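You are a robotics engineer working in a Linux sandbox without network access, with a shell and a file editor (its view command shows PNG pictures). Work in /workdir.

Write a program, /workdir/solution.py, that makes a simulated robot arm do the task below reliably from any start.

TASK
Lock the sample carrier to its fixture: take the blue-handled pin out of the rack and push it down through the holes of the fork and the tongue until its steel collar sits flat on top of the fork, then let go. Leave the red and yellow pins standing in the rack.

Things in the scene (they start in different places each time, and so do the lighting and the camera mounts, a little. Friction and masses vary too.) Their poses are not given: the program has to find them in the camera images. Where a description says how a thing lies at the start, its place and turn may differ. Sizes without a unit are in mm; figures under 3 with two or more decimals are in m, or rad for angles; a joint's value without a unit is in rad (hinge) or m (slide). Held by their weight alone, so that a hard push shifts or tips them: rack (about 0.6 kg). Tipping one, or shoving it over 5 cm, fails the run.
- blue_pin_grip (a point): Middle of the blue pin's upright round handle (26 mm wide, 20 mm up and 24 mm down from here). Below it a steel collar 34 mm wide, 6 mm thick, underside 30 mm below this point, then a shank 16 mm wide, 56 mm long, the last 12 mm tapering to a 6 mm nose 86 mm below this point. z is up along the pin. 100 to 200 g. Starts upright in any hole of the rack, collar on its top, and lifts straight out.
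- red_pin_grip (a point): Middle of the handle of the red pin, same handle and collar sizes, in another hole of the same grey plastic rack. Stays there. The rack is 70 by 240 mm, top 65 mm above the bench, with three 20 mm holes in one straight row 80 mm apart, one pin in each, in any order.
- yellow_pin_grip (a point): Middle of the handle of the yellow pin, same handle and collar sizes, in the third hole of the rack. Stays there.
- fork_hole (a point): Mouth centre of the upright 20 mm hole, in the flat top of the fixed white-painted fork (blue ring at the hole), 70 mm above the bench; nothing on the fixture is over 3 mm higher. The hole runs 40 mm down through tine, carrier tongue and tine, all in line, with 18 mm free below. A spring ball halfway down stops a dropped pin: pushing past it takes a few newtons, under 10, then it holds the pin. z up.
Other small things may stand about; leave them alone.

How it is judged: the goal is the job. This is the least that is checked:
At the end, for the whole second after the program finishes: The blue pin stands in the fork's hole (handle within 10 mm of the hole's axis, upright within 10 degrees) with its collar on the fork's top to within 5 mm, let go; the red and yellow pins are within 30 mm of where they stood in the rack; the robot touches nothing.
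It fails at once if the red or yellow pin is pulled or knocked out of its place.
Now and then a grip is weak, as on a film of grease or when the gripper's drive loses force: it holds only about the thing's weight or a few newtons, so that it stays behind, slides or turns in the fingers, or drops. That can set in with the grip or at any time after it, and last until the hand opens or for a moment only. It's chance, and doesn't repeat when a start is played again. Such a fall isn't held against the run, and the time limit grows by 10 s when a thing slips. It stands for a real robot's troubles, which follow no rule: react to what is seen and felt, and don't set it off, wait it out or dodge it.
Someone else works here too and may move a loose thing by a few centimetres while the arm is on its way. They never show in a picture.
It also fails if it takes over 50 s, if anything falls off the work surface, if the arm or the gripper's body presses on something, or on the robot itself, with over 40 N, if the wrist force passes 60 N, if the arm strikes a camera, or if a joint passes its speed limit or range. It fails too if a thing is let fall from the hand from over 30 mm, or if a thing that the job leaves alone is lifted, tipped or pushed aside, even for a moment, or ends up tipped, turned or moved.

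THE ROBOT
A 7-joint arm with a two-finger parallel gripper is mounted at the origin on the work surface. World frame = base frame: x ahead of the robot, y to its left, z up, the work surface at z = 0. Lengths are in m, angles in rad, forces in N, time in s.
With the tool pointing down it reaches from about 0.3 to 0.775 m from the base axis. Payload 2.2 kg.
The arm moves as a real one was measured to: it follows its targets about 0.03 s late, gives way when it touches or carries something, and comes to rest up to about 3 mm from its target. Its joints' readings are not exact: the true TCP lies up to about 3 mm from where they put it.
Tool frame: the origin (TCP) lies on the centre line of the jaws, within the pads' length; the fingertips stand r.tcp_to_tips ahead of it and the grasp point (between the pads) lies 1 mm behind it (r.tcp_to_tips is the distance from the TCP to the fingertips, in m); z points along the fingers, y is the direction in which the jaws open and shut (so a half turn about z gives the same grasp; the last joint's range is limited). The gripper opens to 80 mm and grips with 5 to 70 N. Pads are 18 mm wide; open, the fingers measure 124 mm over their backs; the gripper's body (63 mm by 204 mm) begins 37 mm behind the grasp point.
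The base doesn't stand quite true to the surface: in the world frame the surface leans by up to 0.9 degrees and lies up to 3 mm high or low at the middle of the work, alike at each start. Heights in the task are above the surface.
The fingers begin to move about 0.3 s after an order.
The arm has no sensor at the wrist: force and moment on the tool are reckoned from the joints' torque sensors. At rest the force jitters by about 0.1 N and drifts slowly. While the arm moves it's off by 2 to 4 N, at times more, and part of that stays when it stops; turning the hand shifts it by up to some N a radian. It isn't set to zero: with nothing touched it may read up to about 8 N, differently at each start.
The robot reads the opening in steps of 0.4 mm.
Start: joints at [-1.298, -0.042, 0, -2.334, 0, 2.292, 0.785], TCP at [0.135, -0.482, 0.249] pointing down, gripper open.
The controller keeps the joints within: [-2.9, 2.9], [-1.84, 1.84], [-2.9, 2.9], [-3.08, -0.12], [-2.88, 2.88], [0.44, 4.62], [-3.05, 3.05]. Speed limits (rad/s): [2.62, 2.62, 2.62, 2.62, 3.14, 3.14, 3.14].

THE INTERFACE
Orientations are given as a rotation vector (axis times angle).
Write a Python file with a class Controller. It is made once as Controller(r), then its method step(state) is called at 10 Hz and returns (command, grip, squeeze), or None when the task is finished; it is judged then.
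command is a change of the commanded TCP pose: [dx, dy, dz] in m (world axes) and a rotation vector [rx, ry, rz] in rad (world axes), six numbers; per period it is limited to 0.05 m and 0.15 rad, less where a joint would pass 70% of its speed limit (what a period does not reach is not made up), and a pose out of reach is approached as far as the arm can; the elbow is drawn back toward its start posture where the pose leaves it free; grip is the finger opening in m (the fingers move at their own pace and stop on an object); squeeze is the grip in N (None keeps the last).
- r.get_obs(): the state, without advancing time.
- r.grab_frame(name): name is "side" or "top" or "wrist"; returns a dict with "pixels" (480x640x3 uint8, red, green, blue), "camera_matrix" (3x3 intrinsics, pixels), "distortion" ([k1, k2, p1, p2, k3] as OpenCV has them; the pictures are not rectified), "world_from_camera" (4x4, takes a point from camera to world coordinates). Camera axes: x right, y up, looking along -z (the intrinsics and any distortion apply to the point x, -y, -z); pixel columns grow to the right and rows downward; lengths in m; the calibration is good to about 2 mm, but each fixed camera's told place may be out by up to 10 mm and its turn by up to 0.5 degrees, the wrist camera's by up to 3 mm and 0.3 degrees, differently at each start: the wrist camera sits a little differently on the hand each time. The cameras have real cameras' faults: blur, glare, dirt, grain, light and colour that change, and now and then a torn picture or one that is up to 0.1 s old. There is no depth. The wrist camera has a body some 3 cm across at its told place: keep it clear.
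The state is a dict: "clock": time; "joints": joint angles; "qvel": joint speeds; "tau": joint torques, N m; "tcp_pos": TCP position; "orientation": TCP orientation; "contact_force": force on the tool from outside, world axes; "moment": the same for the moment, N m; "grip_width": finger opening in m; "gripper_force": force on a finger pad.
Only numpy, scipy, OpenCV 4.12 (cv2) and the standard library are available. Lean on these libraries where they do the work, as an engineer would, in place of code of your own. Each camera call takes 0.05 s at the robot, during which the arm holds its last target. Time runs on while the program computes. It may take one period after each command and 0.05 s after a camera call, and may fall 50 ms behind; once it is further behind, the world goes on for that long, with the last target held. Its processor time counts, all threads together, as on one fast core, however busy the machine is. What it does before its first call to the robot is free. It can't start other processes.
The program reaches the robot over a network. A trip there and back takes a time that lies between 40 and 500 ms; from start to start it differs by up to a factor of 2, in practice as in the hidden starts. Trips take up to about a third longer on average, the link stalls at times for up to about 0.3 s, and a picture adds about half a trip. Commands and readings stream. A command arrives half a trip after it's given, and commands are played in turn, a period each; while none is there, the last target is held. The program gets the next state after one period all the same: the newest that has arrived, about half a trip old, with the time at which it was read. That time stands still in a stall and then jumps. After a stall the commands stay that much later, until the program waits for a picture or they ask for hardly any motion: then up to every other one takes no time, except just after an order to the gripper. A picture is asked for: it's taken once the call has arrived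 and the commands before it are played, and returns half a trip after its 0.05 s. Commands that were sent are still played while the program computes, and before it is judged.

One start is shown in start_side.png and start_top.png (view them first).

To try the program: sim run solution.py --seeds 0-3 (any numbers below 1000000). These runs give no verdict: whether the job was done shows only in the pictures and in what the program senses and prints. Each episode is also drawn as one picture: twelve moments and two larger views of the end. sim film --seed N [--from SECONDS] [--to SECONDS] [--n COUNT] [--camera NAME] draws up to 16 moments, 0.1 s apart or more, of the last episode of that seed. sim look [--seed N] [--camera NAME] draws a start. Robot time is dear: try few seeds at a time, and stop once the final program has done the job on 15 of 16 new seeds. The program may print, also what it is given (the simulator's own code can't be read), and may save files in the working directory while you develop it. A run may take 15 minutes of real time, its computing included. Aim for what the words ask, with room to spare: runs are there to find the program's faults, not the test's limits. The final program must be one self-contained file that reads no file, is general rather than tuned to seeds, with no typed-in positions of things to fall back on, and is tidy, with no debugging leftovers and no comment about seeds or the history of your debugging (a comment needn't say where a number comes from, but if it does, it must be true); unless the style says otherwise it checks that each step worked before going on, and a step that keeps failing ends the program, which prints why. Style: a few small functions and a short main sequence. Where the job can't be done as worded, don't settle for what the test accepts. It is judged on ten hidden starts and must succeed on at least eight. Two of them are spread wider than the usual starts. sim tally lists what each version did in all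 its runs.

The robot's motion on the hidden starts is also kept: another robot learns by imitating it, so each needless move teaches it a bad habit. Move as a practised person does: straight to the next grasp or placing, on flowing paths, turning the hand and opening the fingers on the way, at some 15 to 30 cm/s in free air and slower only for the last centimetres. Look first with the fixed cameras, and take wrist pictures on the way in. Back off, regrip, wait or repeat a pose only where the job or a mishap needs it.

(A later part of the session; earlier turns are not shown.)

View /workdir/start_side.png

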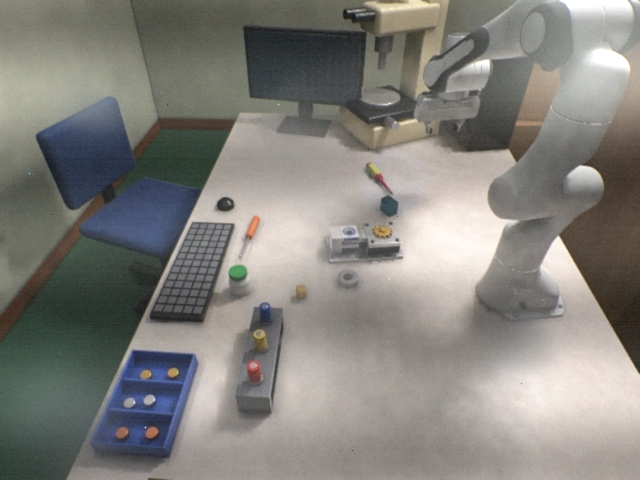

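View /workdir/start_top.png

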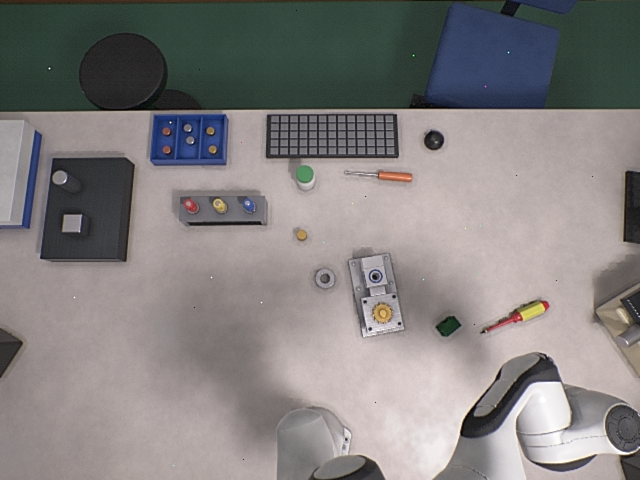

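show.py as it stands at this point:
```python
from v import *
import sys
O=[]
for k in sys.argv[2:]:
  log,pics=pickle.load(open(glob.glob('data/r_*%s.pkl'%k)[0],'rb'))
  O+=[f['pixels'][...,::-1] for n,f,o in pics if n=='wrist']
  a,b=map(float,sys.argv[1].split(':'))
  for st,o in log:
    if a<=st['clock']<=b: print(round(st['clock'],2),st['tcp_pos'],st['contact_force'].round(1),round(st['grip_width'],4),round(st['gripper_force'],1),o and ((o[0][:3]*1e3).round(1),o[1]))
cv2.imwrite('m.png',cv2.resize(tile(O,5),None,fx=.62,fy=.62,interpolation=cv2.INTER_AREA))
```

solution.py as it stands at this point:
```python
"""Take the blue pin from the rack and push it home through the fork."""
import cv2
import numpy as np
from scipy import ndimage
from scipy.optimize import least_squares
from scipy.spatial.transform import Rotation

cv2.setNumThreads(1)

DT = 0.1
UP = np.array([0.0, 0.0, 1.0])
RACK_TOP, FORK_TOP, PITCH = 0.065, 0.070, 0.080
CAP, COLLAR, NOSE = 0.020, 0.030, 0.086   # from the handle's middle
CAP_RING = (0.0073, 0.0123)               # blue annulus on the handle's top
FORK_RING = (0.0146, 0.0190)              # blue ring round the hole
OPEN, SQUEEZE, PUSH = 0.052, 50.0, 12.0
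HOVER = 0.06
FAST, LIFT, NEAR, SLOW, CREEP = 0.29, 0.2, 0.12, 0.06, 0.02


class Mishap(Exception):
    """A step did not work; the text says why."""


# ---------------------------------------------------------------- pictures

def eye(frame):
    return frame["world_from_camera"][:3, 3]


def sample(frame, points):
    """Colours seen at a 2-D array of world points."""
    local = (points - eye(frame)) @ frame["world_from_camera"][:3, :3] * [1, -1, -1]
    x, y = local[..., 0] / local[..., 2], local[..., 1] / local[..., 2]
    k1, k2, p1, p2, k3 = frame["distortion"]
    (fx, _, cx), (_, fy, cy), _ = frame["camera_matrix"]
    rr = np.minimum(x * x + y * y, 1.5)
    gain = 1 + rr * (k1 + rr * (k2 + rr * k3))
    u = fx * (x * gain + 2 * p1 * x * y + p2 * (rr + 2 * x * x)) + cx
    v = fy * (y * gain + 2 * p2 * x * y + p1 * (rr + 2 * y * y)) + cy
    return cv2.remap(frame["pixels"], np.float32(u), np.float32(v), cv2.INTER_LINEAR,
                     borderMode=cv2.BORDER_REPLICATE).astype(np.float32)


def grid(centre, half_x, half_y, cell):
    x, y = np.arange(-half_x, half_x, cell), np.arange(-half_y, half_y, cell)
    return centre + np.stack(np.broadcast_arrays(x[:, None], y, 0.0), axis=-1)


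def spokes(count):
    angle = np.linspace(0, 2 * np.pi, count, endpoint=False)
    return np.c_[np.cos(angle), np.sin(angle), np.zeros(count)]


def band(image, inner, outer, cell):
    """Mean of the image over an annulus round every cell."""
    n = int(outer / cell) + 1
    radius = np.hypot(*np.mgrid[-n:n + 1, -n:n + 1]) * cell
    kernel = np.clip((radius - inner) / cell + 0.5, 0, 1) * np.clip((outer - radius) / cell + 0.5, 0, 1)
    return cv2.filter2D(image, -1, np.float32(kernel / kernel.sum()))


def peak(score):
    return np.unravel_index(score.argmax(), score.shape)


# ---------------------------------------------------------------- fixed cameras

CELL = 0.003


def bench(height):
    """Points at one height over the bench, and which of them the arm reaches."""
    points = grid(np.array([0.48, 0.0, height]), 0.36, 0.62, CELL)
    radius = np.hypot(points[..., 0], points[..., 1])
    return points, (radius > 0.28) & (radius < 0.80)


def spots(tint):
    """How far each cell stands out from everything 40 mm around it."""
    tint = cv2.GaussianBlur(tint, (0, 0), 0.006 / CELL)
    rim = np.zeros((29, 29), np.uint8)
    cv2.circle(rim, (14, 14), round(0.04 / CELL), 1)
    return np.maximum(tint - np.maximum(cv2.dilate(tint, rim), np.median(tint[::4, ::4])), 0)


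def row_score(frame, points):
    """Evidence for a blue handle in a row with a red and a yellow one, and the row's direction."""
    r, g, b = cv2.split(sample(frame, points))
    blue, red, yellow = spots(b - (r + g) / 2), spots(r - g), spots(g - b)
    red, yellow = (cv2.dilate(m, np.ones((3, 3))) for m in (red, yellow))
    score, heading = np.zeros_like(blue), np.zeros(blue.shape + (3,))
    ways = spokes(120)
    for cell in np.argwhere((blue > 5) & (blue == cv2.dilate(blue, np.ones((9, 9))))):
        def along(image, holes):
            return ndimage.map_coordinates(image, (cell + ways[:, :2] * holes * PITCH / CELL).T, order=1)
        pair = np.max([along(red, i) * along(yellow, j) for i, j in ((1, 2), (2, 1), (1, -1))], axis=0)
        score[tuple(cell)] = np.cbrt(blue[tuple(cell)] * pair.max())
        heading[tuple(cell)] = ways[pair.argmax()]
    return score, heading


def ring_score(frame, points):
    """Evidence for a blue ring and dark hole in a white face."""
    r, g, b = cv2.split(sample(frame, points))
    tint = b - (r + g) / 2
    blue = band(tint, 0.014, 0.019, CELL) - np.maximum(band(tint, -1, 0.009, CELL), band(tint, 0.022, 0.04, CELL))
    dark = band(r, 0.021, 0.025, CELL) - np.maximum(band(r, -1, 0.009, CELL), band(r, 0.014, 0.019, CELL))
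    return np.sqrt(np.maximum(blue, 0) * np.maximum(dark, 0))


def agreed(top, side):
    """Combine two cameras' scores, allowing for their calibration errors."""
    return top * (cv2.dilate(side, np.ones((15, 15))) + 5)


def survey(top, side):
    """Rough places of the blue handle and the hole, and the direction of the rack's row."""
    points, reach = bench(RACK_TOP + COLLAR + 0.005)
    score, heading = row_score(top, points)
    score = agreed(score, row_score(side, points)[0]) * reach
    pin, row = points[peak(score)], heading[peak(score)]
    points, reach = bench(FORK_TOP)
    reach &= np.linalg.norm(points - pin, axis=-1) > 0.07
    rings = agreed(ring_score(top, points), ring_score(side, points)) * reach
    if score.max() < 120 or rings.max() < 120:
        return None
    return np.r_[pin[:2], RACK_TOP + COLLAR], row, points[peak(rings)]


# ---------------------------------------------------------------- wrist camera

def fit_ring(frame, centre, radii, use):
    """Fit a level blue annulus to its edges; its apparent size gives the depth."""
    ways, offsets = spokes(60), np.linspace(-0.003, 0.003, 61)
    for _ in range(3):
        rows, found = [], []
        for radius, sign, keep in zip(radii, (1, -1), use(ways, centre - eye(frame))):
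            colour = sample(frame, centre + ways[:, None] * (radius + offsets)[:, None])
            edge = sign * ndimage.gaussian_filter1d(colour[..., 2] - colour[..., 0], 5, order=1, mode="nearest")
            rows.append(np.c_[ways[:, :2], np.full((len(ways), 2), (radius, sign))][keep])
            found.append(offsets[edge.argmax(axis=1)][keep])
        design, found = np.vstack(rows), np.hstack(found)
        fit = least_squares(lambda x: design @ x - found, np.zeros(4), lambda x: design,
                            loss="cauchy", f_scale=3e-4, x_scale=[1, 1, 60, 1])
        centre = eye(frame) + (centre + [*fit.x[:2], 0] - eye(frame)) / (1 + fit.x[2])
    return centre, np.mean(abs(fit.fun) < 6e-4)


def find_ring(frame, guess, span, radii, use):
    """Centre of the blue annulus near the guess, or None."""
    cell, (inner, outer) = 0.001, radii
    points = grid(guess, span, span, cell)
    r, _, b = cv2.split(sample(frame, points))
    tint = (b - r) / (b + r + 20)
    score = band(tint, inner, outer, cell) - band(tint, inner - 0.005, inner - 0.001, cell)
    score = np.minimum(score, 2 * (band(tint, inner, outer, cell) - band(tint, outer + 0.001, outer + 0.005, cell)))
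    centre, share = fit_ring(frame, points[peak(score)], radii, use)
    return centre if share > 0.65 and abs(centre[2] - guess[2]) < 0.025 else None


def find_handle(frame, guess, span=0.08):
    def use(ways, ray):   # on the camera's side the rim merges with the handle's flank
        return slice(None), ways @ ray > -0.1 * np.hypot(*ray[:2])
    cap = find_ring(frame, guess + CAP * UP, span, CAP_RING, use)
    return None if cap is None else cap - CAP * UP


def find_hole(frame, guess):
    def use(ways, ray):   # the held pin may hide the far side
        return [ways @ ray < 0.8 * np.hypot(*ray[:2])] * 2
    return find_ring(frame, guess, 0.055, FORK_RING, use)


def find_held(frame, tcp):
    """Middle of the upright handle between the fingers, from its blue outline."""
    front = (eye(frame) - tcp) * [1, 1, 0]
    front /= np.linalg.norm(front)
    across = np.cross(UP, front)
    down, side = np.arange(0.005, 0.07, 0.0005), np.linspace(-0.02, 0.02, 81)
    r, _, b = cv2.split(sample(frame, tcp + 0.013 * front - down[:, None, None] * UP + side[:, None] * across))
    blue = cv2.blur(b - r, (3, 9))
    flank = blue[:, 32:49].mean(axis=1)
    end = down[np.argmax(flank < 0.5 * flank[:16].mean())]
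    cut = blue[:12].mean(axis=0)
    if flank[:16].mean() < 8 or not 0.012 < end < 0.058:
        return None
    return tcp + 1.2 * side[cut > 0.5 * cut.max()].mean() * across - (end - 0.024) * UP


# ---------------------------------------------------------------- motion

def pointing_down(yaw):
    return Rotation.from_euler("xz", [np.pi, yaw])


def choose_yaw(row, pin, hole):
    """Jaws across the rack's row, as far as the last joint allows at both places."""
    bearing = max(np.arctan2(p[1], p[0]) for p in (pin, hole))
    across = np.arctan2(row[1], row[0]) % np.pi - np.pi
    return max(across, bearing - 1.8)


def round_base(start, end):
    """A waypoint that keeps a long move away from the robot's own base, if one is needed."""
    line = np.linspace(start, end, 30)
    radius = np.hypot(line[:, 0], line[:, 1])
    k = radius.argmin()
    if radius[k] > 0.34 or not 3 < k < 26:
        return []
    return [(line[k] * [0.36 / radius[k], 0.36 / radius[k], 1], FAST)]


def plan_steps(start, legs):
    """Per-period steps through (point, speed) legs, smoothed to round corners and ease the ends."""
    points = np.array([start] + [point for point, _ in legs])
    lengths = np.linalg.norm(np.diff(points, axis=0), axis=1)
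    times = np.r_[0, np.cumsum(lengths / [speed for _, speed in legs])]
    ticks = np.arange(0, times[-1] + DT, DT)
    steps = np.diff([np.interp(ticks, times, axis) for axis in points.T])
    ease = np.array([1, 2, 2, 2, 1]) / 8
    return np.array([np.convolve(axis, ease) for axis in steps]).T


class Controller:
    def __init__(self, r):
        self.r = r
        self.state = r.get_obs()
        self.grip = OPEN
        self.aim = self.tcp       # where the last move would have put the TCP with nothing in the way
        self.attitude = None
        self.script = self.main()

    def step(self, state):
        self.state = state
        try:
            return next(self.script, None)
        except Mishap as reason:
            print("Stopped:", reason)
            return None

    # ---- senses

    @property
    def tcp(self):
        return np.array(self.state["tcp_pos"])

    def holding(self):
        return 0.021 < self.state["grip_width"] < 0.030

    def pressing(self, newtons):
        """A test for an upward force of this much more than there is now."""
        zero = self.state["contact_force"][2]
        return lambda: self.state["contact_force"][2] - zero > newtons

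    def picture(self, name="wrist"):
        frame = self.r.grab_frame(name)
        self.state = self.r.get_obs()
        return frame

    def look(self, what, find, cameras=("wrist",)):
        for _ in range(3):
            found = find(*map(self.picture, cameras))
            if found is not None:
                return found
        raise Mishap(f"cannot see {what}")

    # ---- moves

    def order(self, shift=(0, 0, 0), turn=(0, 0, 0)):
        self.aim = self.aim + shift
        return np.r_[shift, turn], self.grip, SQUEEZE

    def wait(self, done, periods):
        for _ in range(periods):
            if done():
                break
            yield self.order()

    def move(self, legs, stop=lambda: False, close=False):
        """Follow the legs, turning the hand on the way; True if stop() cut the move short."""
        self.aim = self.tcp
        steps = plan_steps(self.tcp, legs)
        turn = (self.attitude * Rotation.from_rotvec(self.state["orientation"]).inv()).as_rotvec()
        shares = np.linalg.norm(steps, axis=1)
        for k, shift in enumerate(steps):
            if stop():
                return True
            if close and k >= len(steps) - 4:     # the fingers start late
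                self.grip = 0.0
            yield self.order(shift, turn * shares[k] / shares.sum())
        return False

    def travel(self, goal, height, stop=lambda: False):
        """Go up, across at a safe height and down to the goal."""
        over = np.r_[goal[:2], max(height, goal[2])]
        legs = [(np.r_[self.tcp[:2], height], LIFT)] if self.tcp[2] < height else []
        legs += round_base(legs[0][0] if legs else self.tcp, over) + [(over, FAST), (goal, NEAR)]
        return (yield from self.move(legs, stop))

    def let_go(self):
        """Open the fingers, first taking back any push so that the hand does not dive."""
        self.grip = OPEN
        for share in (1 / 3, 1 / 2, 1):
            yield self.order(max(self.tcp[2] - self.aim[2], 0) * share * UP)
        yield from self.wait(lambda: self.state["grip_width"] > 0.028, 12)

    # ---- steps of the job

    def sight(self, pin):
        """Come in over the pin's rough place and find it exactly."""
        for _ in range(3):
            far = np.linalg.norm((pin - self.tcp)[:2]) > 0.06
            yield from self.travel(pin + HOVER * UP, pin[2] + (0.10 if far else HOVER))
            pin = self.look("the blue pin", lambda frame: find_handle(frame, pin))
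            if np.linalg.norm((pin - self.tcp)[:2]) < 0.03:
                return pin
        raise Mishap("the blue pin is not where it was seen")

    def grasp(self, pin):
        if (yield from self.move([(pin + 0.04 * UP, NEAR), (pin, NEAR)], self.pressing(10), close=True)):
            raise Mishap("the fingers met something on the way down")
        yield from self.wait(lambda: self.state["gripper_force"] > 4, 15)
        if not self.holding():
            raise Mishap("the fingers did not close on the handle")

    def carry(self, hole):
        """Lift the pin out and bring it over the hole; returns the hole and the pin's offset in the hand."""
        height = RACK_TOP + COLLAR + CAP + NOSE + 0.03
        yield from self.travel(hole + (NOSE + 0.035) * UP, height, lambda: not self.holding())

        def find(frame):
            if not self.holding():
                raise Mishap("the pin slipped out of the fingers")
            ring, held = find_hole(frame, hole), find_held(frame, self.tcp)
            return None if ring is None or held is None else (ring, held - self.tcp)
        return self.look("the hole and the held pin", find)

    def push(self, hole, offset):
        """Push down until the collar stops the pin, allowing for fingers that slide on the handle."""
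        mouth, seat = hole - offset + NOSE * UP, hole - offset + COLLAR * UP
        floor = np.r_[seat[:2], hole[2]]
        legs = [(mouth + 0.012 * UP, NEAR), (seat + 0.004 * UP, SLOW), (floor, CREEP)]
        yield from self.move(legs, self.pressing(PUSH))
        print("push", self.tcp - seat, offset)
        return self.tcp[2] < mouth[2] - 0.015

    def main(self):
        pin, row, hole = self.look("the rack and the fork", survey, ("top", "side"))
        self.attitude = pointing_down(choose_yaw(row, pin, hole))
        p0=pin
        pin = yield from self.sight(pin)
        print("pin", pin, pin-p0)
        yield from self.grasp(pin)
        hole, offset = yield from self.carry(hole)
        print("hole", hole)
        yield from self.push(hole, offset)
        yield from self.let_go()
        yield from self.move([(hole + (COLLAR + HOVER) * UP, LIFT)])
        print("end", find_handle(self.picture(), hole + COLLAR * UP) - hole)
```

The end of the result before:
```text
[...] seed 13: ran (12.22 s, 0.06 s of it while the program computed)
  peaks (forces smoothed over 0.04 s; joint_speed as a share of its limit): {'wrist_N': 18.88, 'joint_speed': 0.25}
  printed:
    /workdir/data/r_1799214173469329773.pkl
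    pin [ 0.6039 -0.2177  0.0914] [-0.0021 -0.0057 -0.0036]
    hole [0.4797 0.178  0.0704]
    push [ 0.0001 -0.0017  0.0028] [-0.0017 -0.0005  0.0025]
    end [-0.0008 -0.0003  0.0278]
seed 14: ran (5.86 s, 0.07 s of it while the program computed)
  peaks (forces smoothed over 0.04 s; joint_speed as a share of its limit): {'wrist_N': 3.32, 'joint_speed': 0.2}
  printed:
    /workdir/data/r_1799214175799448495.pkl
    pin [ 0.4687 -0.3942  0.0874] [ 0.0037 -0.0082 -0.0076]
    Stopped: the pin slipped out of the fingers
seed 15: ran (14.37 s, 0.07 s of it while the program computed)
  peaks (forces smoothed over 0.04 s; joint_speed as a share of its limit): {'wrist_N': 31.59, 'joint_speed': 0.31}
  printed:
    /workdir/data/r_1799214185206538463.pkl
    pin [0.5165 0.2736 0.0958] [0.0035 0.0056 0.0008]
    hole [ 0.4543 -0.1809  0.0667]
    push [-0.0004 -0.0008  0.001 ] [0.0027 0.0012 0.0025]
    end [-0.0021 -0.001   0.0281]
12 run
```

```bash
cd /workdir; python3 show.py 3:20 448495; echo; python3 show.py 9.5:20 736483; echo;  python3 show.py 9.5:13 538463; python3 show.py 0:-1 448495 736483 379651 538463
```

View /workdir/m.png

```text
3.05 [ 0.4664 -0.3908  0.1327] [ 0.3  1.  -0.5] 0.0521 0.0 (array([  0.4,  -0.7, -11.5]), 0.052)
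3.15 [ 0.4671 -0.3926  0.1215] [0.9 0.6 0.2] 0.0521 0.0 (array([ 0.1, -0.2, -9.7]), 0.0)
3.24 [ 0.4676 -0.3932  0.1109] [1.1 1.5 0.8] 0.0521 0.0 (array([ 0. ,  0. , -6.8]), 0.0)
3.34 [ 0.4678 -0.3934  0.1   ] [ 0.6  0.9 -0.1] 0.0521 0.0 (array([ 0. ,  0. , -3.8]), 0.0)
3.45 [ 0.4679 -0.3936  0.0918] [0.8 1.2 0.3] 0.0521 0.0 (array([ 0. ,  0. , -1.1]), 0.0)
3.54 [ 0.468  -0.3937  0.0885] [0.7 0.7 0.1] 0.0517 0.0 (array([0., 0., 0.]), 0.0)
3.65 [ 0.4681 -0.3938  0.0874] [0.8 0.9 0.7] 0.0442 0.0 (array([0., 0., 0.]), 0.0)
3.75 [ 0.4683 -0.3939  0.0876] [0.8 0.6 0.5] 0.0348 0.0 (array([0., 0., 0.]), 0.0)
3.84 [ 0.4685 -0.3939  0.0876] [-0.9  1.2  2.1] 0.0257 14.6 (array([0. , 0. , 2.5]), 0.0)
3.94 [ 0.4685 -0.394   0.0876] [0.2 1.5 1.6] 0.0253 50.0 (array([0. , 0. , 7.5]), 0.0)
4.05 [ 0.4687 -0.3941  0.0879] [ 0.4  0.9 -1.4] 0.0257 14.5 (array([ 0. ,  0. , 12.5]), 0.0)
4.14 [ 0.4693 -0.3947  0.0913] [ 1.   1.2 -2.8] 0.0257 10.2 (array([ 0. ,  0. , 17.5]), 0.0)
4.24 [ 0.4698 -0.3954  0.1029] [ 0.2  1.  -1.6] 0.0257 10.1 (array([ 0.,  0., 20.]), 0.0)
4.35 [ 0.4701 -0.3956  0.1227] [ 2.3 -0.1 -2.2] 0.0205 0.0 None

9.52 [ 0.4677 -0.216   0.1873] [-0.5  0.5  0.5] 0.0253 50.0 (array([ 1.1,  2.2, -8.5]), 0.0)
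9.62 [ 0.4684 -0.2143  0.1806] [ 0.4  0.6 -0.3] 0.0253 50.0 (array([ 0.9,  1.8, -8.6]), 0.0)
9.72 [ 0.4696 -0.2123  0.1737] [-0.1 -0.1  1.1] 0.0253 50.0 (array([ 0.4,  0.9, -7.3]), 0.0)
9.82 [ 0.4704 -0.2103  0.1659] [0.3 0.1 2.2] 0.0253 50.0 (array([ 0.1,  0.2, -6.3]), 0.0)
9.93 [ 0.471  -0.2088  0.1566] [0.3 0.8 0.4] 0.0253 50.0 (array([ 0.,  0., -6.]), 0.0)
10.03 [ 0.4714 -0.2086  0.1495] [-0.6  0.2  0.3] 0.0253 50.0 (array([ 0.,  0., -6.]), 0.0)
10.12 [ 0.4714 -0.2088  0.1444] [-1.5  0.1  0.9] 0.0253 50.0 (array([ 0.,  0., -6.]), 0.0)
10.22 [ 0.4704 -0.209   0.139 ] [-3.6 -0.6  2.8] 0.0253 50.0 (array([ 0.,  0., -6.]), 0.0)
10.32 [ 0.4699 -0.2095  0.1338] [-1.3 -1.   1.2] 0.0253 50.0 (array([ 0.,  0., -6.]), 0.0)
10.43 [ 0.4699 -0.2093  0.1262] [-3.1 -0.9  3.2] 0.0253 50.0 (array([ 0.,  0., -6.]), 0.0)
10.53 [ 0.4696 -0.2099  0.1209] [-3.5 -1.6  3.8] 0.0253 50.0 (array([ 0. ,  0. , -5.6]), 0.0)
10.62 [ 0.4694 -0.2099  0.1155] [-2.8 -0.9  3.5] 0.0253 50.0 (array([ 0. ,  0. , -4.6]), 0.0)
10.72 [ 0.4694 -0.2098  0.1089] [-3.2 -1.8  2.3] 0.0253 50.0 (array([ 0. ,  0. , -3.6]), 0.0)
10.82 [ 0.4693 -0.2098  0.1033] [-2.3 -1.3  1.8] 0.0253 50.0 (array([ 0. ,  0. , -2.6]), 0.0)
10.92 [ 0.4692 -0.2098  0.0998] [-2.5 -1.8  2. ] 0.0253 50.0 (array([ 0. ,  0. , -2.1]), 0.0)
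11.02 [ 0.4691 -0.2097  0.0971] [-2.5 -0.7  2.9] 0.0253 50.0 (array([ 0.,  0., -2.]), 0.0)
11.02 [ 0.4691 -0.2097  0.0971] [-2.5 -0.7  2.9] 0.0253 50.0 (array([ 0.,  0., -2.]), 0.0)
11.02 [ 0.4691 -0.2097  0.0971] [-2.5 -0.7  2.9] 0.0253 50.0 (array([ 0.,  0., -2.]), 0.0)
11.32 [ 0.4692 -0.2098  0.095 ] [-6.7  0.5  8.5] 0.0253 50.0 (array([ 0.,  0., -2.]), 0.0)
11.43 [ 0.4691 -0.2098  0.0949] [-7.5  0.8 11.5] 0.0253 50.0 (array([ 0.,  0., -2.]), 0.0)
11.53 [ 0.4691 -0.2098  0.0948] [-8.9  1.4 16.1] 0.0253 50.0 (array([0. , 0. , 3.8]), 0.052)
11.62 [ 0.469  -0.2098  0.0947] [-10.4   1.7  20.8] 0.0253 50.0 (array([0. , 0. , 3.7]), 0.052)
11.72 [ 0.469  -0.2098  0.0946] [-12.3   2.4  25.8] 0.0253 50.0 (array([0. , 0. , 3.6]), 0.052)
11.82 [ 0.469  -0.2098  0.0946] [-12.8   2.6  26.7] 0.0253 50.0 (array([0., 0., 0.]), 0.052)
11.93 [ 0.469  -0.2099  0.0948] [-10.1   1.5  18.4] 0.0253 50.0 (array([0., 0., 0.]), 0.052)
12.03 [ 0.4691 -0.2099  0.0949] [-7.4  0.1  9.7] 0.0253 50.0 (array([0., 0., 0.]), 0.052)
12.12 [ 0.4695 -0.2097  0.0951] [-1.4 -0.9  0.9] 0.0273 0.2 (array([0., 0., 0.]), 0.052)
12.22 [ 0.4718 -0.2083  0.0958] [0.9 0.6 1.2] 0.0359 0.0 (array([-0.1, -0.1,  2.5]), 0.052)
12.32 [ 0.472  -0.208   0.0957] [0.3 0.3 1.3] 0.0458 0.0 (array([-0.4, -0.2,  7.5]), 0.052)
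12.43 [ 0.4715 -0.2088  0.0955] [ 0.1 -0.2  1.6] 0.0513 0.0 (array([-0.6, -0.4, 12.5]), 0.052)
12.53 [ 0.4715 -0.2089  0.0955] [ 0.3 -0.2  1.5] 0.0517 0.0 (array([-0.7, -0.5, 15. ]), 0.052)
12.62 [ 0.4723 -0.209   0.0968] [0.7 0.3 0.3] 0.0521 0.0 (array([-0.6, -0.4, 12.5]), 0.052)
12.72 [ 0.4728 -0.2095  0.1043] [ 1.  -0.2 -0.7] 0.0521 0.0 (array([-0.4, -0.2,  7.5]), 0.052)
12.82 [ 0.4728 -0.2103  0.1193] [0.2 0.1 0.9] 0.0521 0.0 (array([-0.1, -0.1,  2.5]), 0.052)
12.93 [ 0.472  -0.2106  0.1363] [-0.3  0.8  0.9] 0.0521 0.0 (array([-0., -0.,  0.]), 0.052)
13.03 [ 0.4708 -0.2107  0.1488] [1.2 0.  0.7] 0.0521 0.0 None

9.55 [ 0.4507 -0.1803  0.1759] [-0.2 -0.1  1. ] 0.0253 50.0 (array([ 0.,  0., -6.]), 0.0)
9.65 [ 0.4503 -0.1809  0.1661] [-1.4  0.3  0.3] 0.0253 50.0 (array([ 0.,  0., -6.]), 0.0)
9.76 [ 0.4512 -0.1819  0.1535] [-1.1 -0.8 -0.8] 0.0253 50.0 (array([ 0.,  0., -6.]), 0.0)
9.85 [ 0.4517 -0.1819  0.1477] [-0.9 -0.1 -0. ] 0.0253 50.0 (array([ 0.,  0., -6.]), 0.0)
9.96 [ 0.4516 -0.1818  0.1436] [-0.6 -0.2  0.9] 0.0253 50.0 (array([ 0.,  0., -6.]), 0.0)
10.05 [ 0.4513 -0.1818  0.1383] [-0.9  0.1  1.7] 0.0253 50.0 (array([ 0.,  0., -6.]), 0.0)
10.16 [ 0.4513 -0.1818  0.1307] [-0.9  1.   1.1] 0.0253 50.0 (array([ 0. ,  0. , -5.5]), 0.0)
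10.26 [ 0.4514 -0.1825  0.1249] [-0.1 -0.6  2.5] 0.0253 50.0 (array([ 0. ,  0. , -4.6]), 0.0)
10.36 [ 0.4511 -0.1831  0.12  ] [-1.2 -1.   1.3] 0.0253 50.0 (array([ 0. ,  0. , -3.6]), 0.0)
10.44 [ 0.4509 -0.1828  0.1149] [-1.2 -1.3  0.5] 0.0253 50.0 (array([ 0. ,  0. , -2.6]), 0.0)
10.56 [ 0.4508 -0.1829  0.1071] [-0.9 -1.4  0.5] 0.0253 50.0 (array([ 0.,  0., -2.]), 0.0)
10.66 [ 0.4508 -0.1828  0.102 ] [-0.6 -2.   0.5] 0.0253 50.0 (array([ 0.,  0., -2.]), 0.0)
10.75 [ 0.4507 -0.1828  0.0988] [-0.6 -2.1  0.2] 0.0253 50.0 (array([ 0.,  0., -2.]), 0.0)
10.85 [ 0.4507 -0.1828  0.0961] [-1.1 -1.8  0.5] 0.0253 50.0 (array([ 0.,  0., -2.]), 0.0)
10.94 [ 0.4511 -0.183   0.0955] [-3.8 -1.2  5.6] 0.0253 50.0 (array([ 0.,  0., -2.]), 0.0)
10.94 [ 0.4511 -0.183   0.0955] [-3.8 -1.2  5.6] 0.0253 50.0 (array([ 0.,  0., -2.]), 0.0)
11.15 [ 0.4512 -0.183   0.0953] [-6.3 -0.2 15.3] 0.0253 50.0 (array([0. , 0. , 4.3]), 0.052)
11.24 [ 0.4514 -0.1829  0.0952] [-8.3  0.2 20.5] 0.0253 50.0 (array([0. , 0. , 4.2]), 0.052)
11.35 [ 0.4514 -0.1829  0.0951] [-9.8  0.6 25.5] 0.0253 50.0 (array([0. , 0. , 4.2]), 0.052)
11.46 [ 0.4514 -0.1829  0.095 ] [-12.1   1.3  31.5] 0.0253 50.0 (array([0., 0., 0.]), 0.052)
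11.56 [ 0.4514 -0.1829  0.0951] [-10.2   0.7  24.2] 0.0253 50.0 (array([0., 0., 0.]), 0.052)
11.64 [ 0.4515 -0.183   0.0953] [-7.3 -0.4 15.8] 0.0253 50.0 (array([0., 0., 0.]), 0.052)
11.76 [ 0.4515 -0.1829  0.0955] [-2.6 -1.9  3.6] 0.0253 50.0 (array([0., 0., 0.]), 0.052)
11.86 [ 0.4519 -0.1821  0.0955] [-0.7 -1.1  1.2] 0.0312 0.0 (array([0.1, 0. , 2.5]), 0.052)
11.96 [ 0.4522 -0.1813  0.0954] [-0.9 -1.2  1.2] 0.0407 0.0 (array([0.3, 0.1, 7.5]), 0.052)
12.06 [ 0.452  -0.1817  0.0954] [-0.9 -1.1  1.1] 0.0498 0.0 (array([ 0.5,  0.2, 12.5]), 0.052)
12.14 [ 0.4519 -0.182   0.0954] [-1.  -1.3  1.3] 0.0517 0.0 (array([ 0.6,  0.3, 15.2]), 0.052)
12.25 [ 0.4522 -0.1819  0.0958] [-1.4 -1.2  0.6] 0.0521 0.0 (array([ 0.5,  0.3, 12.8]), 0.052)
12.35 [ 0.453  -0.1819  0.0996] [-0.8 -0.5 -0.1] 0.0521 0.0 (array([0.3, 0.2, 7.8]), 0.052)
12.46 [ 0.454  -0.1819  0.1118] [-0.1 -0.6 -0.4] 0.0521 0.0 (array([0.1, 0.1, 2.8]), 0.052)
12.55 [ 0.4546 -0.1816  0.1268] [-0.1 -1.2 -0.3] 0.0521 0.0 (array([0. , 0. , 0.2]), 0.052)
12.65 [ 0.4548 -0.1811  0.1427] [ 0.  -0.7  0.8] 0.0521 0.0 None
```

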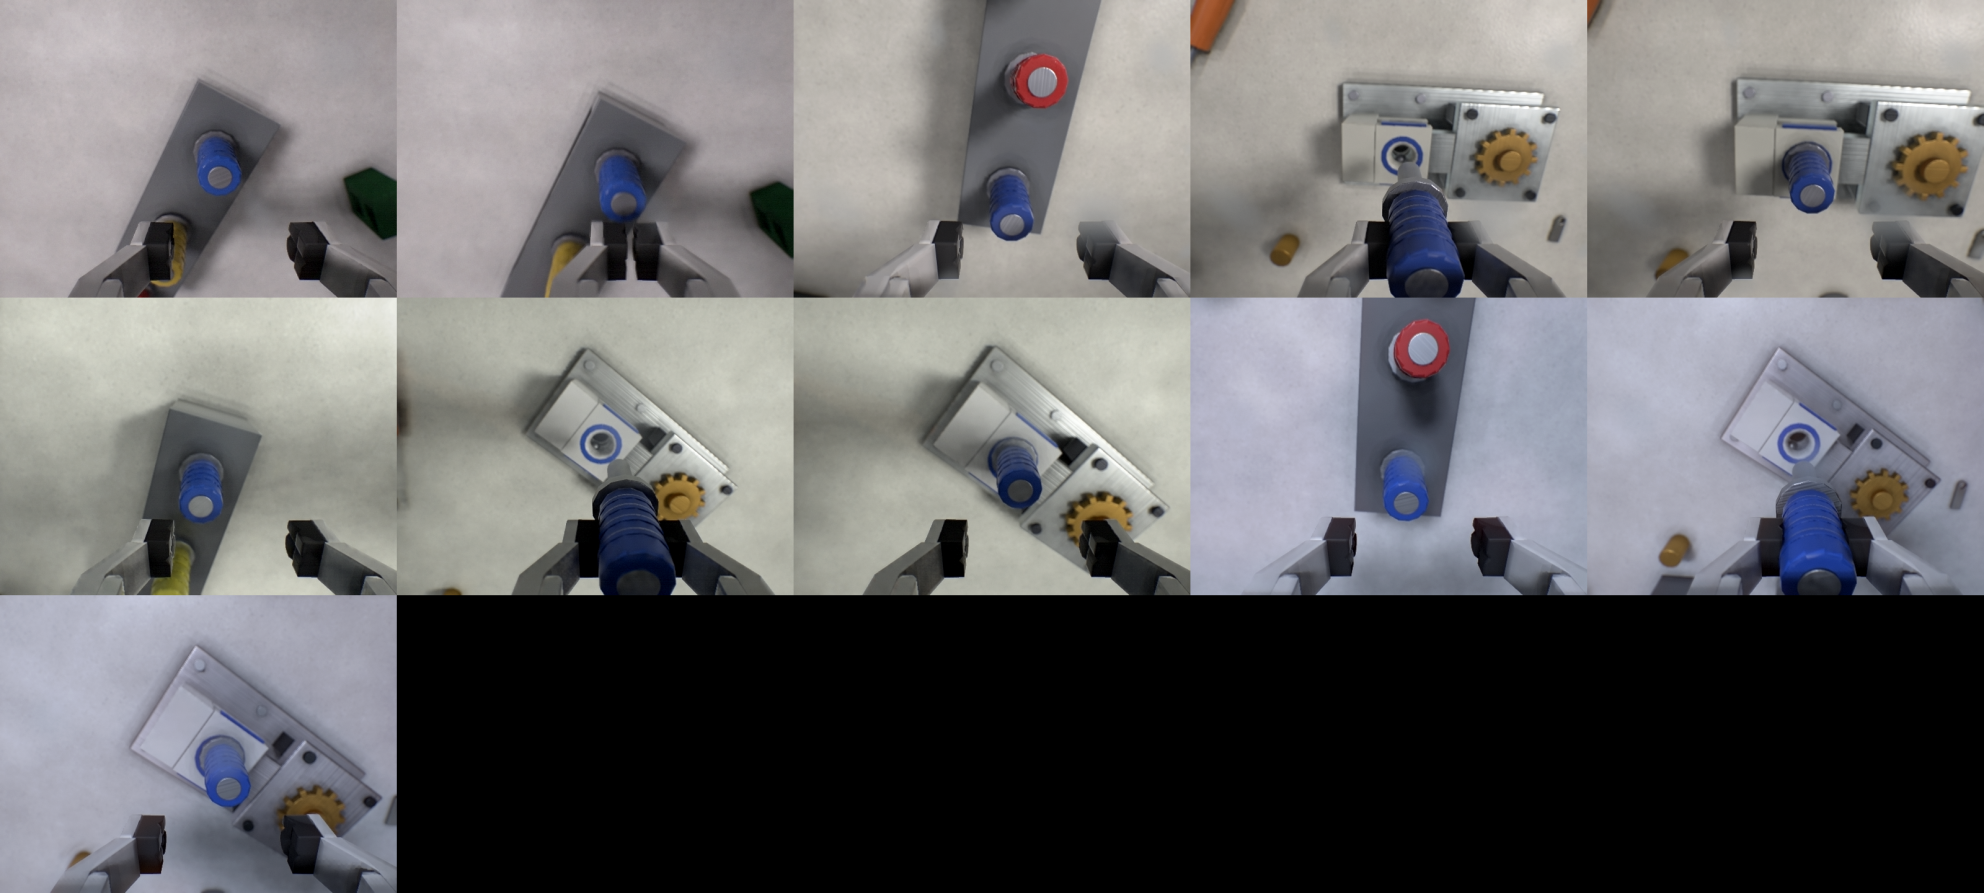

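```bash
cd /workdir; python3 - <<'E'
s=open('solution.py').read()
a=s.index('    def sight(self')
s=s[:a]+'''    def sight(self, pin):
        """Come in over the pin's rough place and find it exactly, from higher up if it is not there."""
        hover = HOVER
        for _ in range(4):
            far = apart(pin, self.tcp) > 0.06
            yield from self.travel(pin + hover * UP, pin[2] + max(hover, 0.10 * far))
            found = self.see(lambda frame: find_handle(frame, pin))
            if found is None and hover > HOVER:
                break
            if found is not None and hover == HOVER and apart(found, self.tcp) < 0.03:
                return found
            pin, hover = (pin, 0.14) if found is None else (found, HOVER)
        raise GiveUp("the blue pin is not standing where it should be")

    def grasp(self, pin):
        if (yield from self.move([(pin + 0.04 * UP, NEAR), (pin, NEAR)], self.pressing(10), close=True)):
            yield from self.let_go()
            raise Mishap("the fingers met something on the way down")
        yield from self.wait(lambda: self.state["gripper_force"] > 4, 15)
        if not self.holding():
            raise Mishap("the fingers did not close on the handle")

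    def carry(self, hole):
        """Lift the pin out and bring it over the hole; returns the hole and the pin's offset in the hand."""
        for hover in (0.035, 0.08):
            goal = hole + (NOSE + hover) * UP
            height = CARRY if apart(goal, self.tcp) > 0.03 else goal[2]
            yield from self.travel(goal, height, lambda: not self.holding())
            if not self.holding():
                raise Mishap("the pin slipped out of the fingers")
            found = self.see(lambda frame: find_fit(frame, hole, self.tcp))
            if found is not None:
                return found
        raise Mishap("cannot see the hole and the held pin")

    def push(self, hole, offset):
        """Push down until the collar stops the pin, allowing for fingers that slide on the handle."""
        mouth, seat = hole - offset + NOSE * UP, hole - offset + COLLAR * UP
        legs = [(mouth + 0.012 * UP, NEAR), (seat + 0.004 * UP, SLOW), (np.r_[seat[:2], hole[2]], CREEP)]
        pressing = self.pressing(PUSH)
        yield from self.move([leg for leg in legs if leg[0][2] < self.tcp[2]],
                             lambda: pressing() or not self.holding(), wary=True)
        print("push", self.tcp - seat, offset)
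        if self.tcp[2] > mouth[2] - 0.015:
            raise Mishap("the pin did not enter the hole")
        return self.tcp + offset

    def main(self):
        found = self.see(survey, ("top", "side"))
        if found is None:
            raise GiveUp("cannot see the rack and the fork")
        pin, row, hole = found
        self.attitude = pointing_down(choose_yaw(row, pin, hole))
        for _ in range(TRIES):
            try:
                if not self.holding():
                    yield from self.let_go()
                    p0 = pin
                    pin = yield from self.sight(pin)
                    print("pin", pin, pin - p0, pin - hole)
                    if seated(pin, hole):
                        return
                    yield from self.grasp(pin)
                offset = np.zeros(3)
                if apart(pin, hole) > 0.01:
                    hole, offset = yield from self.carry(hole)
                pin = yield from self.push(hole, offset)
                yield from self.let_go()
            except Mishap as reason:
                print("Trying again:", reason)
        raise GiveUp("the pin is still not home")
'''
a=s.index('    def look(self');b=s.index('    # ---- moves')
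s=s[:a]+'''    def see(self, find, cameras=("wrist",)):
        """What find() makes of fresh pictures, with a second chance for a spoilt one; else None."""
        found = find(*map(self.picture, cameras))
        return find(*map(self.picture, cameras)) if found is None else found

'''+s[b:]
s=s.replace('''        self.state = state
        try:
            return next(self.script, None)
        except Mishap''','''        self.stale = state["clock"] == self.state["clock"]
        self.state = state
        try:
            return next(self.script, None)
        except GiveUp''').replace("        self.attitude = None\n","        self.attitude = None\n        self.stale = False\n")
s=s.replace('''def move(self, legs, stop=lambda: False, close=False):''','''def move(self, legs, stop=lambda: False, close=False, wary=False):''')
s=s.replace('''            if stop():
                return True
''','''            if wary and k:                        # never push on without a fresh reading
                yield from self.wait(lambda: not self.stale, 10)
            if stop():
                return True
''')
s=s.replace('''        self.grip = OPEN
        for share''','''        if self.grip == OPEN:
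            return
        self.grip = OPEN
        for share''')
s=s.replace('''self.state["grip_width"] > 0.028, 12)''','''self.state["grip_width"] > 0.030, 15)''')
s=s.replace('''        return 0.021 < self''','''        return self.grip == 0 and 0.021 < self''')
s=s.replace('''    """A step did not work; the text says why."""
''','''    """A step did not work, but can be tried again."""


class GiveUp(Exception):
    """The job cannot go on."""


def apart(a, b):
    return np.linalg.norm((a - b)[:2])


def seated(pin, hole):
    return apart(pin, hole) < 0.008 and abs(pin[2] - hole[2] - COLLAR) < 0.005
''')
s=s.replace("HOVER = 0.06\n","HOVER, CARRY, TRIES = 0.06, 0.23, 6\n")
s=s.replace('''# ---------------------------------------------------------------- motion
''','''def find_fit(frame, hole, tcp):
    """The hole, and the held pin's offset from the TCP, from one picture; or None."""
    hole, held = find_hole(frame, hole), find_held(frame, tcp)
    return None if hole is None or held is None else (hole, held - tcp)


# ---------------------------------------------------------------- motion
''')
open('solution.py','w').write(s)
E
cat solution.py tail.py > dev.py; sim run dev.py --seeds 16-31 | grep -v drawn
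```

```text
seed 16: ran (13.27 s, 0.07 s of it while the program computed)
  peaks (forces smoothed over 0.04 s; joint_speed as a share of its limit): {'wrist_N': 21.05, 'joint_speed': 0.23}
  printed:
    /workdir/data/r_1799214303807549862.pkl
    pin [ 0.5673 -0.2649  0.0894] [ 0.0123  0.0131 -0.0056] [-0.0177 -0.4909  0.0194]
    push [-0.0007 -0.0009 -0.0005] [-0.0006 -0.0002  0.0025]
    pin [0.5895 0.2366 0.1004] [ 0.001  -0.0001 -0.0019] [ 0.0002 -0.001   0.0275]
seed 17: ran (14.2 s, 0.07 s of it while the program computed)
  peaks (forces smoothed over 0.04 s; joint_speed as a share of its limit): {'wrist_N': 15.73, 'joint_speed': 0.33}
  printed:
    /workdir/data/r_1799214303807559872.pkl
    pin [0.4096 0.3253 0.0995] [ 0.0106 -0.0027  0.0045] [-0.0974  0.6543  0.0295]
    push [ 0.0005 -0.0004  0.0048] [0.0024 0.0018 0.0035]
    pin [ 0.5194 -0.3378  0.0933] [-0.003   0.0002 -0.0071] [-0.0025 -0.0003  0.0277]
seed 18: ran (12.82 s, 0.07 s of it while the program computed)
  peaks (forces smoothed over 0.04 s; joint_speed as a share of its limit): {'wrist_N': 14.05, 'joint_speed': 0.22}
  printed:
    /workdir/data/r_1799214303807560542.pkl
    pin [ 0.4644 -0.2594  0.0904] [ 0.0054 -0.0054 -0.0046] [-0.0906 -0.5514  0.0204]
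    push [-0.0003 -0.0017  0.0009] [-0.0005 -0.0002  0.002 ]
    pin [0.549  0.2909 0.1018] [-0.0002  0.0002 -0.0029] [-0.0005 -0.0015  0.0281]
seed 19: ran (12.37 s, 0.08 s of it while the program computed)
  peaks (forces smoothed over 0.04 s; joint_speed as a share of its limit): {'wrist_N': 15.93, 'joint_speed': 0.23}
  printed:
    /workdir/data/r_1799214303807560102.pkl
    pin [ 0.4438 -0.2014  0.0883] [-0.0032 -0.0104 -0.0067] [-0.0872 -0.4634  0.0183]
    push [-0.0005 -0.0014  0.0012] [0.0006 0.0002 0.0025]
    pin [0.5232 0.2551 0.0981] [-0.0009  0.0006 -0.0036] [-0.0014 -0.0007  0.0276]
seed 20: ran (16.38 s, 0.06 s of it while the program computed)
  peaks (forces smoothed over 0.04 s; joint_speed as a share of its limit): {'wrist_N': 23.38, 'joint_speed': 0.25}
  printed:
    /workdir/data/r_1799214318493554116.pkl
    pin [ 0.5162 -0.3005  0.0872] [ 0.0032  0.0105 -0.0078] [ 0.0902 -0.4815  0.0172]
    Trying again: the pin slipped out of the fingers
    pin [ 0.5171 -0.3014  0.0882] [ 0.0009 -0.001   0.001 ] [ 0.0911 -0.4824  0.0182]
    push [-0.0019 -0.0014 -0.0016] [-0.0021 -0.0017  0.    ]
    pin [0.425  0.1885 0.0991] [ 0.001  -0.0001 -0.0004] [-0.0009 -0.0015  0.0281]
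seed 21: ran (13.06 s, 0.08 s of it while the program computed)
  peaks (forces smoothed over 0.04 s; joint_speed as a share of its limit): {'wrist_N': 5.64, 'joint_speed': 0.31}
  printed:
    /workdir/data/r_1799214319852559681.pkl
    pin [0.4244 0.1169 0.0925] [-0.0106 -0.0011 -0.0025] [-0.1936  0.3199  0.0225]
    push [-0.0012 -0.0013  0.0026] [-0.0009 -0.0002  0.005 ]
    pin [ 0.6092 -0.2077  0.0944] [ 0.0003  0.0006 -0.0045] [-0.0008 -0.0007  0.0281]
seed 22: ran (12.95 s, 0.07 s of it while the program computed)
  peaks (forces smoothed over 0.04 s; joint_speed as a share of its limit): {'wrist_N': 16.12, 'joint_speed': 0.27}
  printed:
    /workdir/data/r_1799214320395892810.pkl
    pin [ 0.6226 -0.2555  0.0867] [ 0.0046  0.0045 -0.0083] [ 0.0676 -0.5205  0.0167]
    push [-0.0007 -0.0005 -0.0016] [0.0002 0.0002 0.001 ]
    pin [0.5513 0.2691 0.0975] [-0.0005 -0.0009 -0.001 ] [-0.0012 -0.0015  0.0274]
seed 23: ran (15.15 s, 0.07 s of it while the program computed)
  peaks (forces smoothed over 0.04 s; joint_speed as a share of its limit): {'wrist_N': 16.55, 'joint_speed': 0.33}
  printed:
    /workdir/data/r_1799214321392510305.pkl
    pin [0.4717 0.426  0.098 ] [-0.0083  0.017   0.003 ] [-0.1943  0.629   0.028 ]
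    push [-0.001  -0.0001 -0.002 ] [0.     0.     0.0005]
    pin [ 0.6664 -0.1905  0.0963] [-0.0011 -0.001  -0.0006] [-0.0021 -0.0011  0.0275]
seed 24: ran (13.02 s, 0.08 s of it while the program computed)
  peaks (forces smoothed over 0.04 s; joint_speed as a share of its limit): {'wrist_N': 15.59, 'joint_speed': 0.3}
  printed:
    /workdir/data/r_1799214335979141801.pkl
    pin [ 0.5516 -0.3822  0.0877] [ 0.0176 -0.0202 -0.0073] [ 0.0956 -0.7072  0.0177]
    push [-0.0002 -0.0017  0.0031] [0.001  0.0006 0.0025]
    pin [0.4655 0.3125 0.0977] [-0.001   0.0006 -0.0051] [-0.0012 -0.0011  0.028 ]
seed 25: ran (14.62 s, 0.07 s of it while the program computed)
  peaks (forces smoothed over 0.04 s; joint_speed as a share of its limit): {'wrist_N': 17.17, 'joint_speed': 0.3}
  printed:
    /workdir/data/r_1799214336412658367.pkl
    pin [0.3191 0.3156 0.0933] [ 0.0071  0.0146 -0.0017] [-0.1879  0.6116  0.0233]
    push [-0.0011 -0.0004  0.0008] [0.0013 0.0012 0.0045]
    pin [ 0.5171 -0.2945  0.0922] [-0.0008 -0.0004 -0.0029] [-0.0019 -0.0008  0.0279]
seed 26: ran (13.91 s, 0.06 s of it while the program computed)
  peaks (forces smoothed over 0.04 s; joint_speed as a share of its limit): {'wrist_N': 16.92, 'joint_speed': 0.31}
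  printed:
    /workdir/data/r_1799214339814902977.pkl
    pin [0.5627 0.2099 0.0949] [ 0.0167  0.0109 -0.0001] [-0.0223  0.5059  0.0249]
    push [-0.0009 -0.0008  0.0004] [-0.0003 -0.0001  0.002 ]
    pin [ 0.6011 -0.2958  0.0935] [ 0.0002  0.     -0.0024] [-0.0007 -0.0008  0.028 ]
seed 27: ran (13.02 s, 0.07 s of it while the program computed)
  peaks (forces smoothed over 0.04 s; joint_speed as a share of its limit): {'wrist_N': 20.06, 'joint_speed': 0.29}
  printed:
    /workdir/data/r_1799214349299765320.pkl
    pin [ 0.4144 -0.2048  0.0867] [-0.0056  0.0042 -0.0083] [-0.2006 -0.4098  0.0167]
    push [ 0.0003 -0.001   0.0007] [0.    0.    0.004]
    pin [0.6047 0.2118 0.0971] [-0.0014  0.0001 -0.0038] [-0.0011 -0.0009  0.0269]
seed 28: ran (13.06 s, 0.07 s of it while the program computed)
  peaks (forces smoothed over 0.04 s; joint_speed as a share of its limit): {'wrist_N': 16.88, 'joint_speed': 0.24}
  printed:
    /workdir/data/r_1799214354508044941.pkl
    pin [0.5683 0.0698 0.0908] [ 0.0073 -0.0032 -0.0042] [-0.0317  0.2518  0.0208]
    push [-0.0009 -0.0008 -0.0095] [0.0009 0.0008 0.0025]
    pin [ 0.6018 -0.1923  0.0918] [-0.002   0.0005  0.0072] [-0.0029 -0.0003  0.0277]
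seed 29: ran (12.64 s, 0.07 s of it while the program computed)
  peaks (forces smoothed over 0.04 s; joint_speed as a share of its limit): {'wrist_N': 15.51, 'joint_speed': 0.29}
  printed:
    /workdir/data/r_1799214357046512174.pkl
    pin [0.54   0.0638 0.0945] [ 0.006   0.0088 -0.0005] [-0.033   0.2878  0.0245]
    push [-0.0008 -0.0011  0.0011] [-0.0009 -0.0002  0.002 ]
    pin [ 0.5752 -0.2211  0.0954] [ 0.0001  0.0001 -0.0024] [-0.0007 -0.001   0.0287]
seed 30: ran (14.26 s, 0.08 s of it while the program computed)
  peaks (forces smoothed over 0.04 s; joint_speed as a share of its limit): {'wrist_N': 14.26, 'joint_speed': 0.3}
  printed:
    /workdir/data/r_1799214359937368952.pkl
    pin [0.5991 0.2196 0.092 ] [ 0.0141  0.0176 -0.003 ] [-0.0039  0.5186  0.022 ]
    push [-0.001  -0.0001 -0.0105] [-0.0006 -0.0002  0.0015]
    pin [ 0.6134 -0.2934  0.0911] [-0.0003  0.0002  0.0086] [-0.0012  0.0001  0.0281]
seed 31: ran (12.97 s, 0.08 s of it while the program computed)
  peaks (forces smoothed over 0.04 s; joint_speed as a share of its limit): {'wrist_N': 26.62, 'joint_speed': 0.3}
  printed:
    /workdir/data/r_1799214368961457308.pkl
    pin [ 0.5627 -0.4006  0.0871] [-0.0043 -0.0026 -0.0079] [ 0.0227 -0.4946  0.0171]
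    push [-0.0008 -0.0012  0.0021] [-0.0042 -0.0005  0.004 ]
    pin [0.5264 0.0933 0.0971] [ 0.0022  0.0007 -0.0044] [ 0.0014 -0.0005  0.0276]
16 run
```

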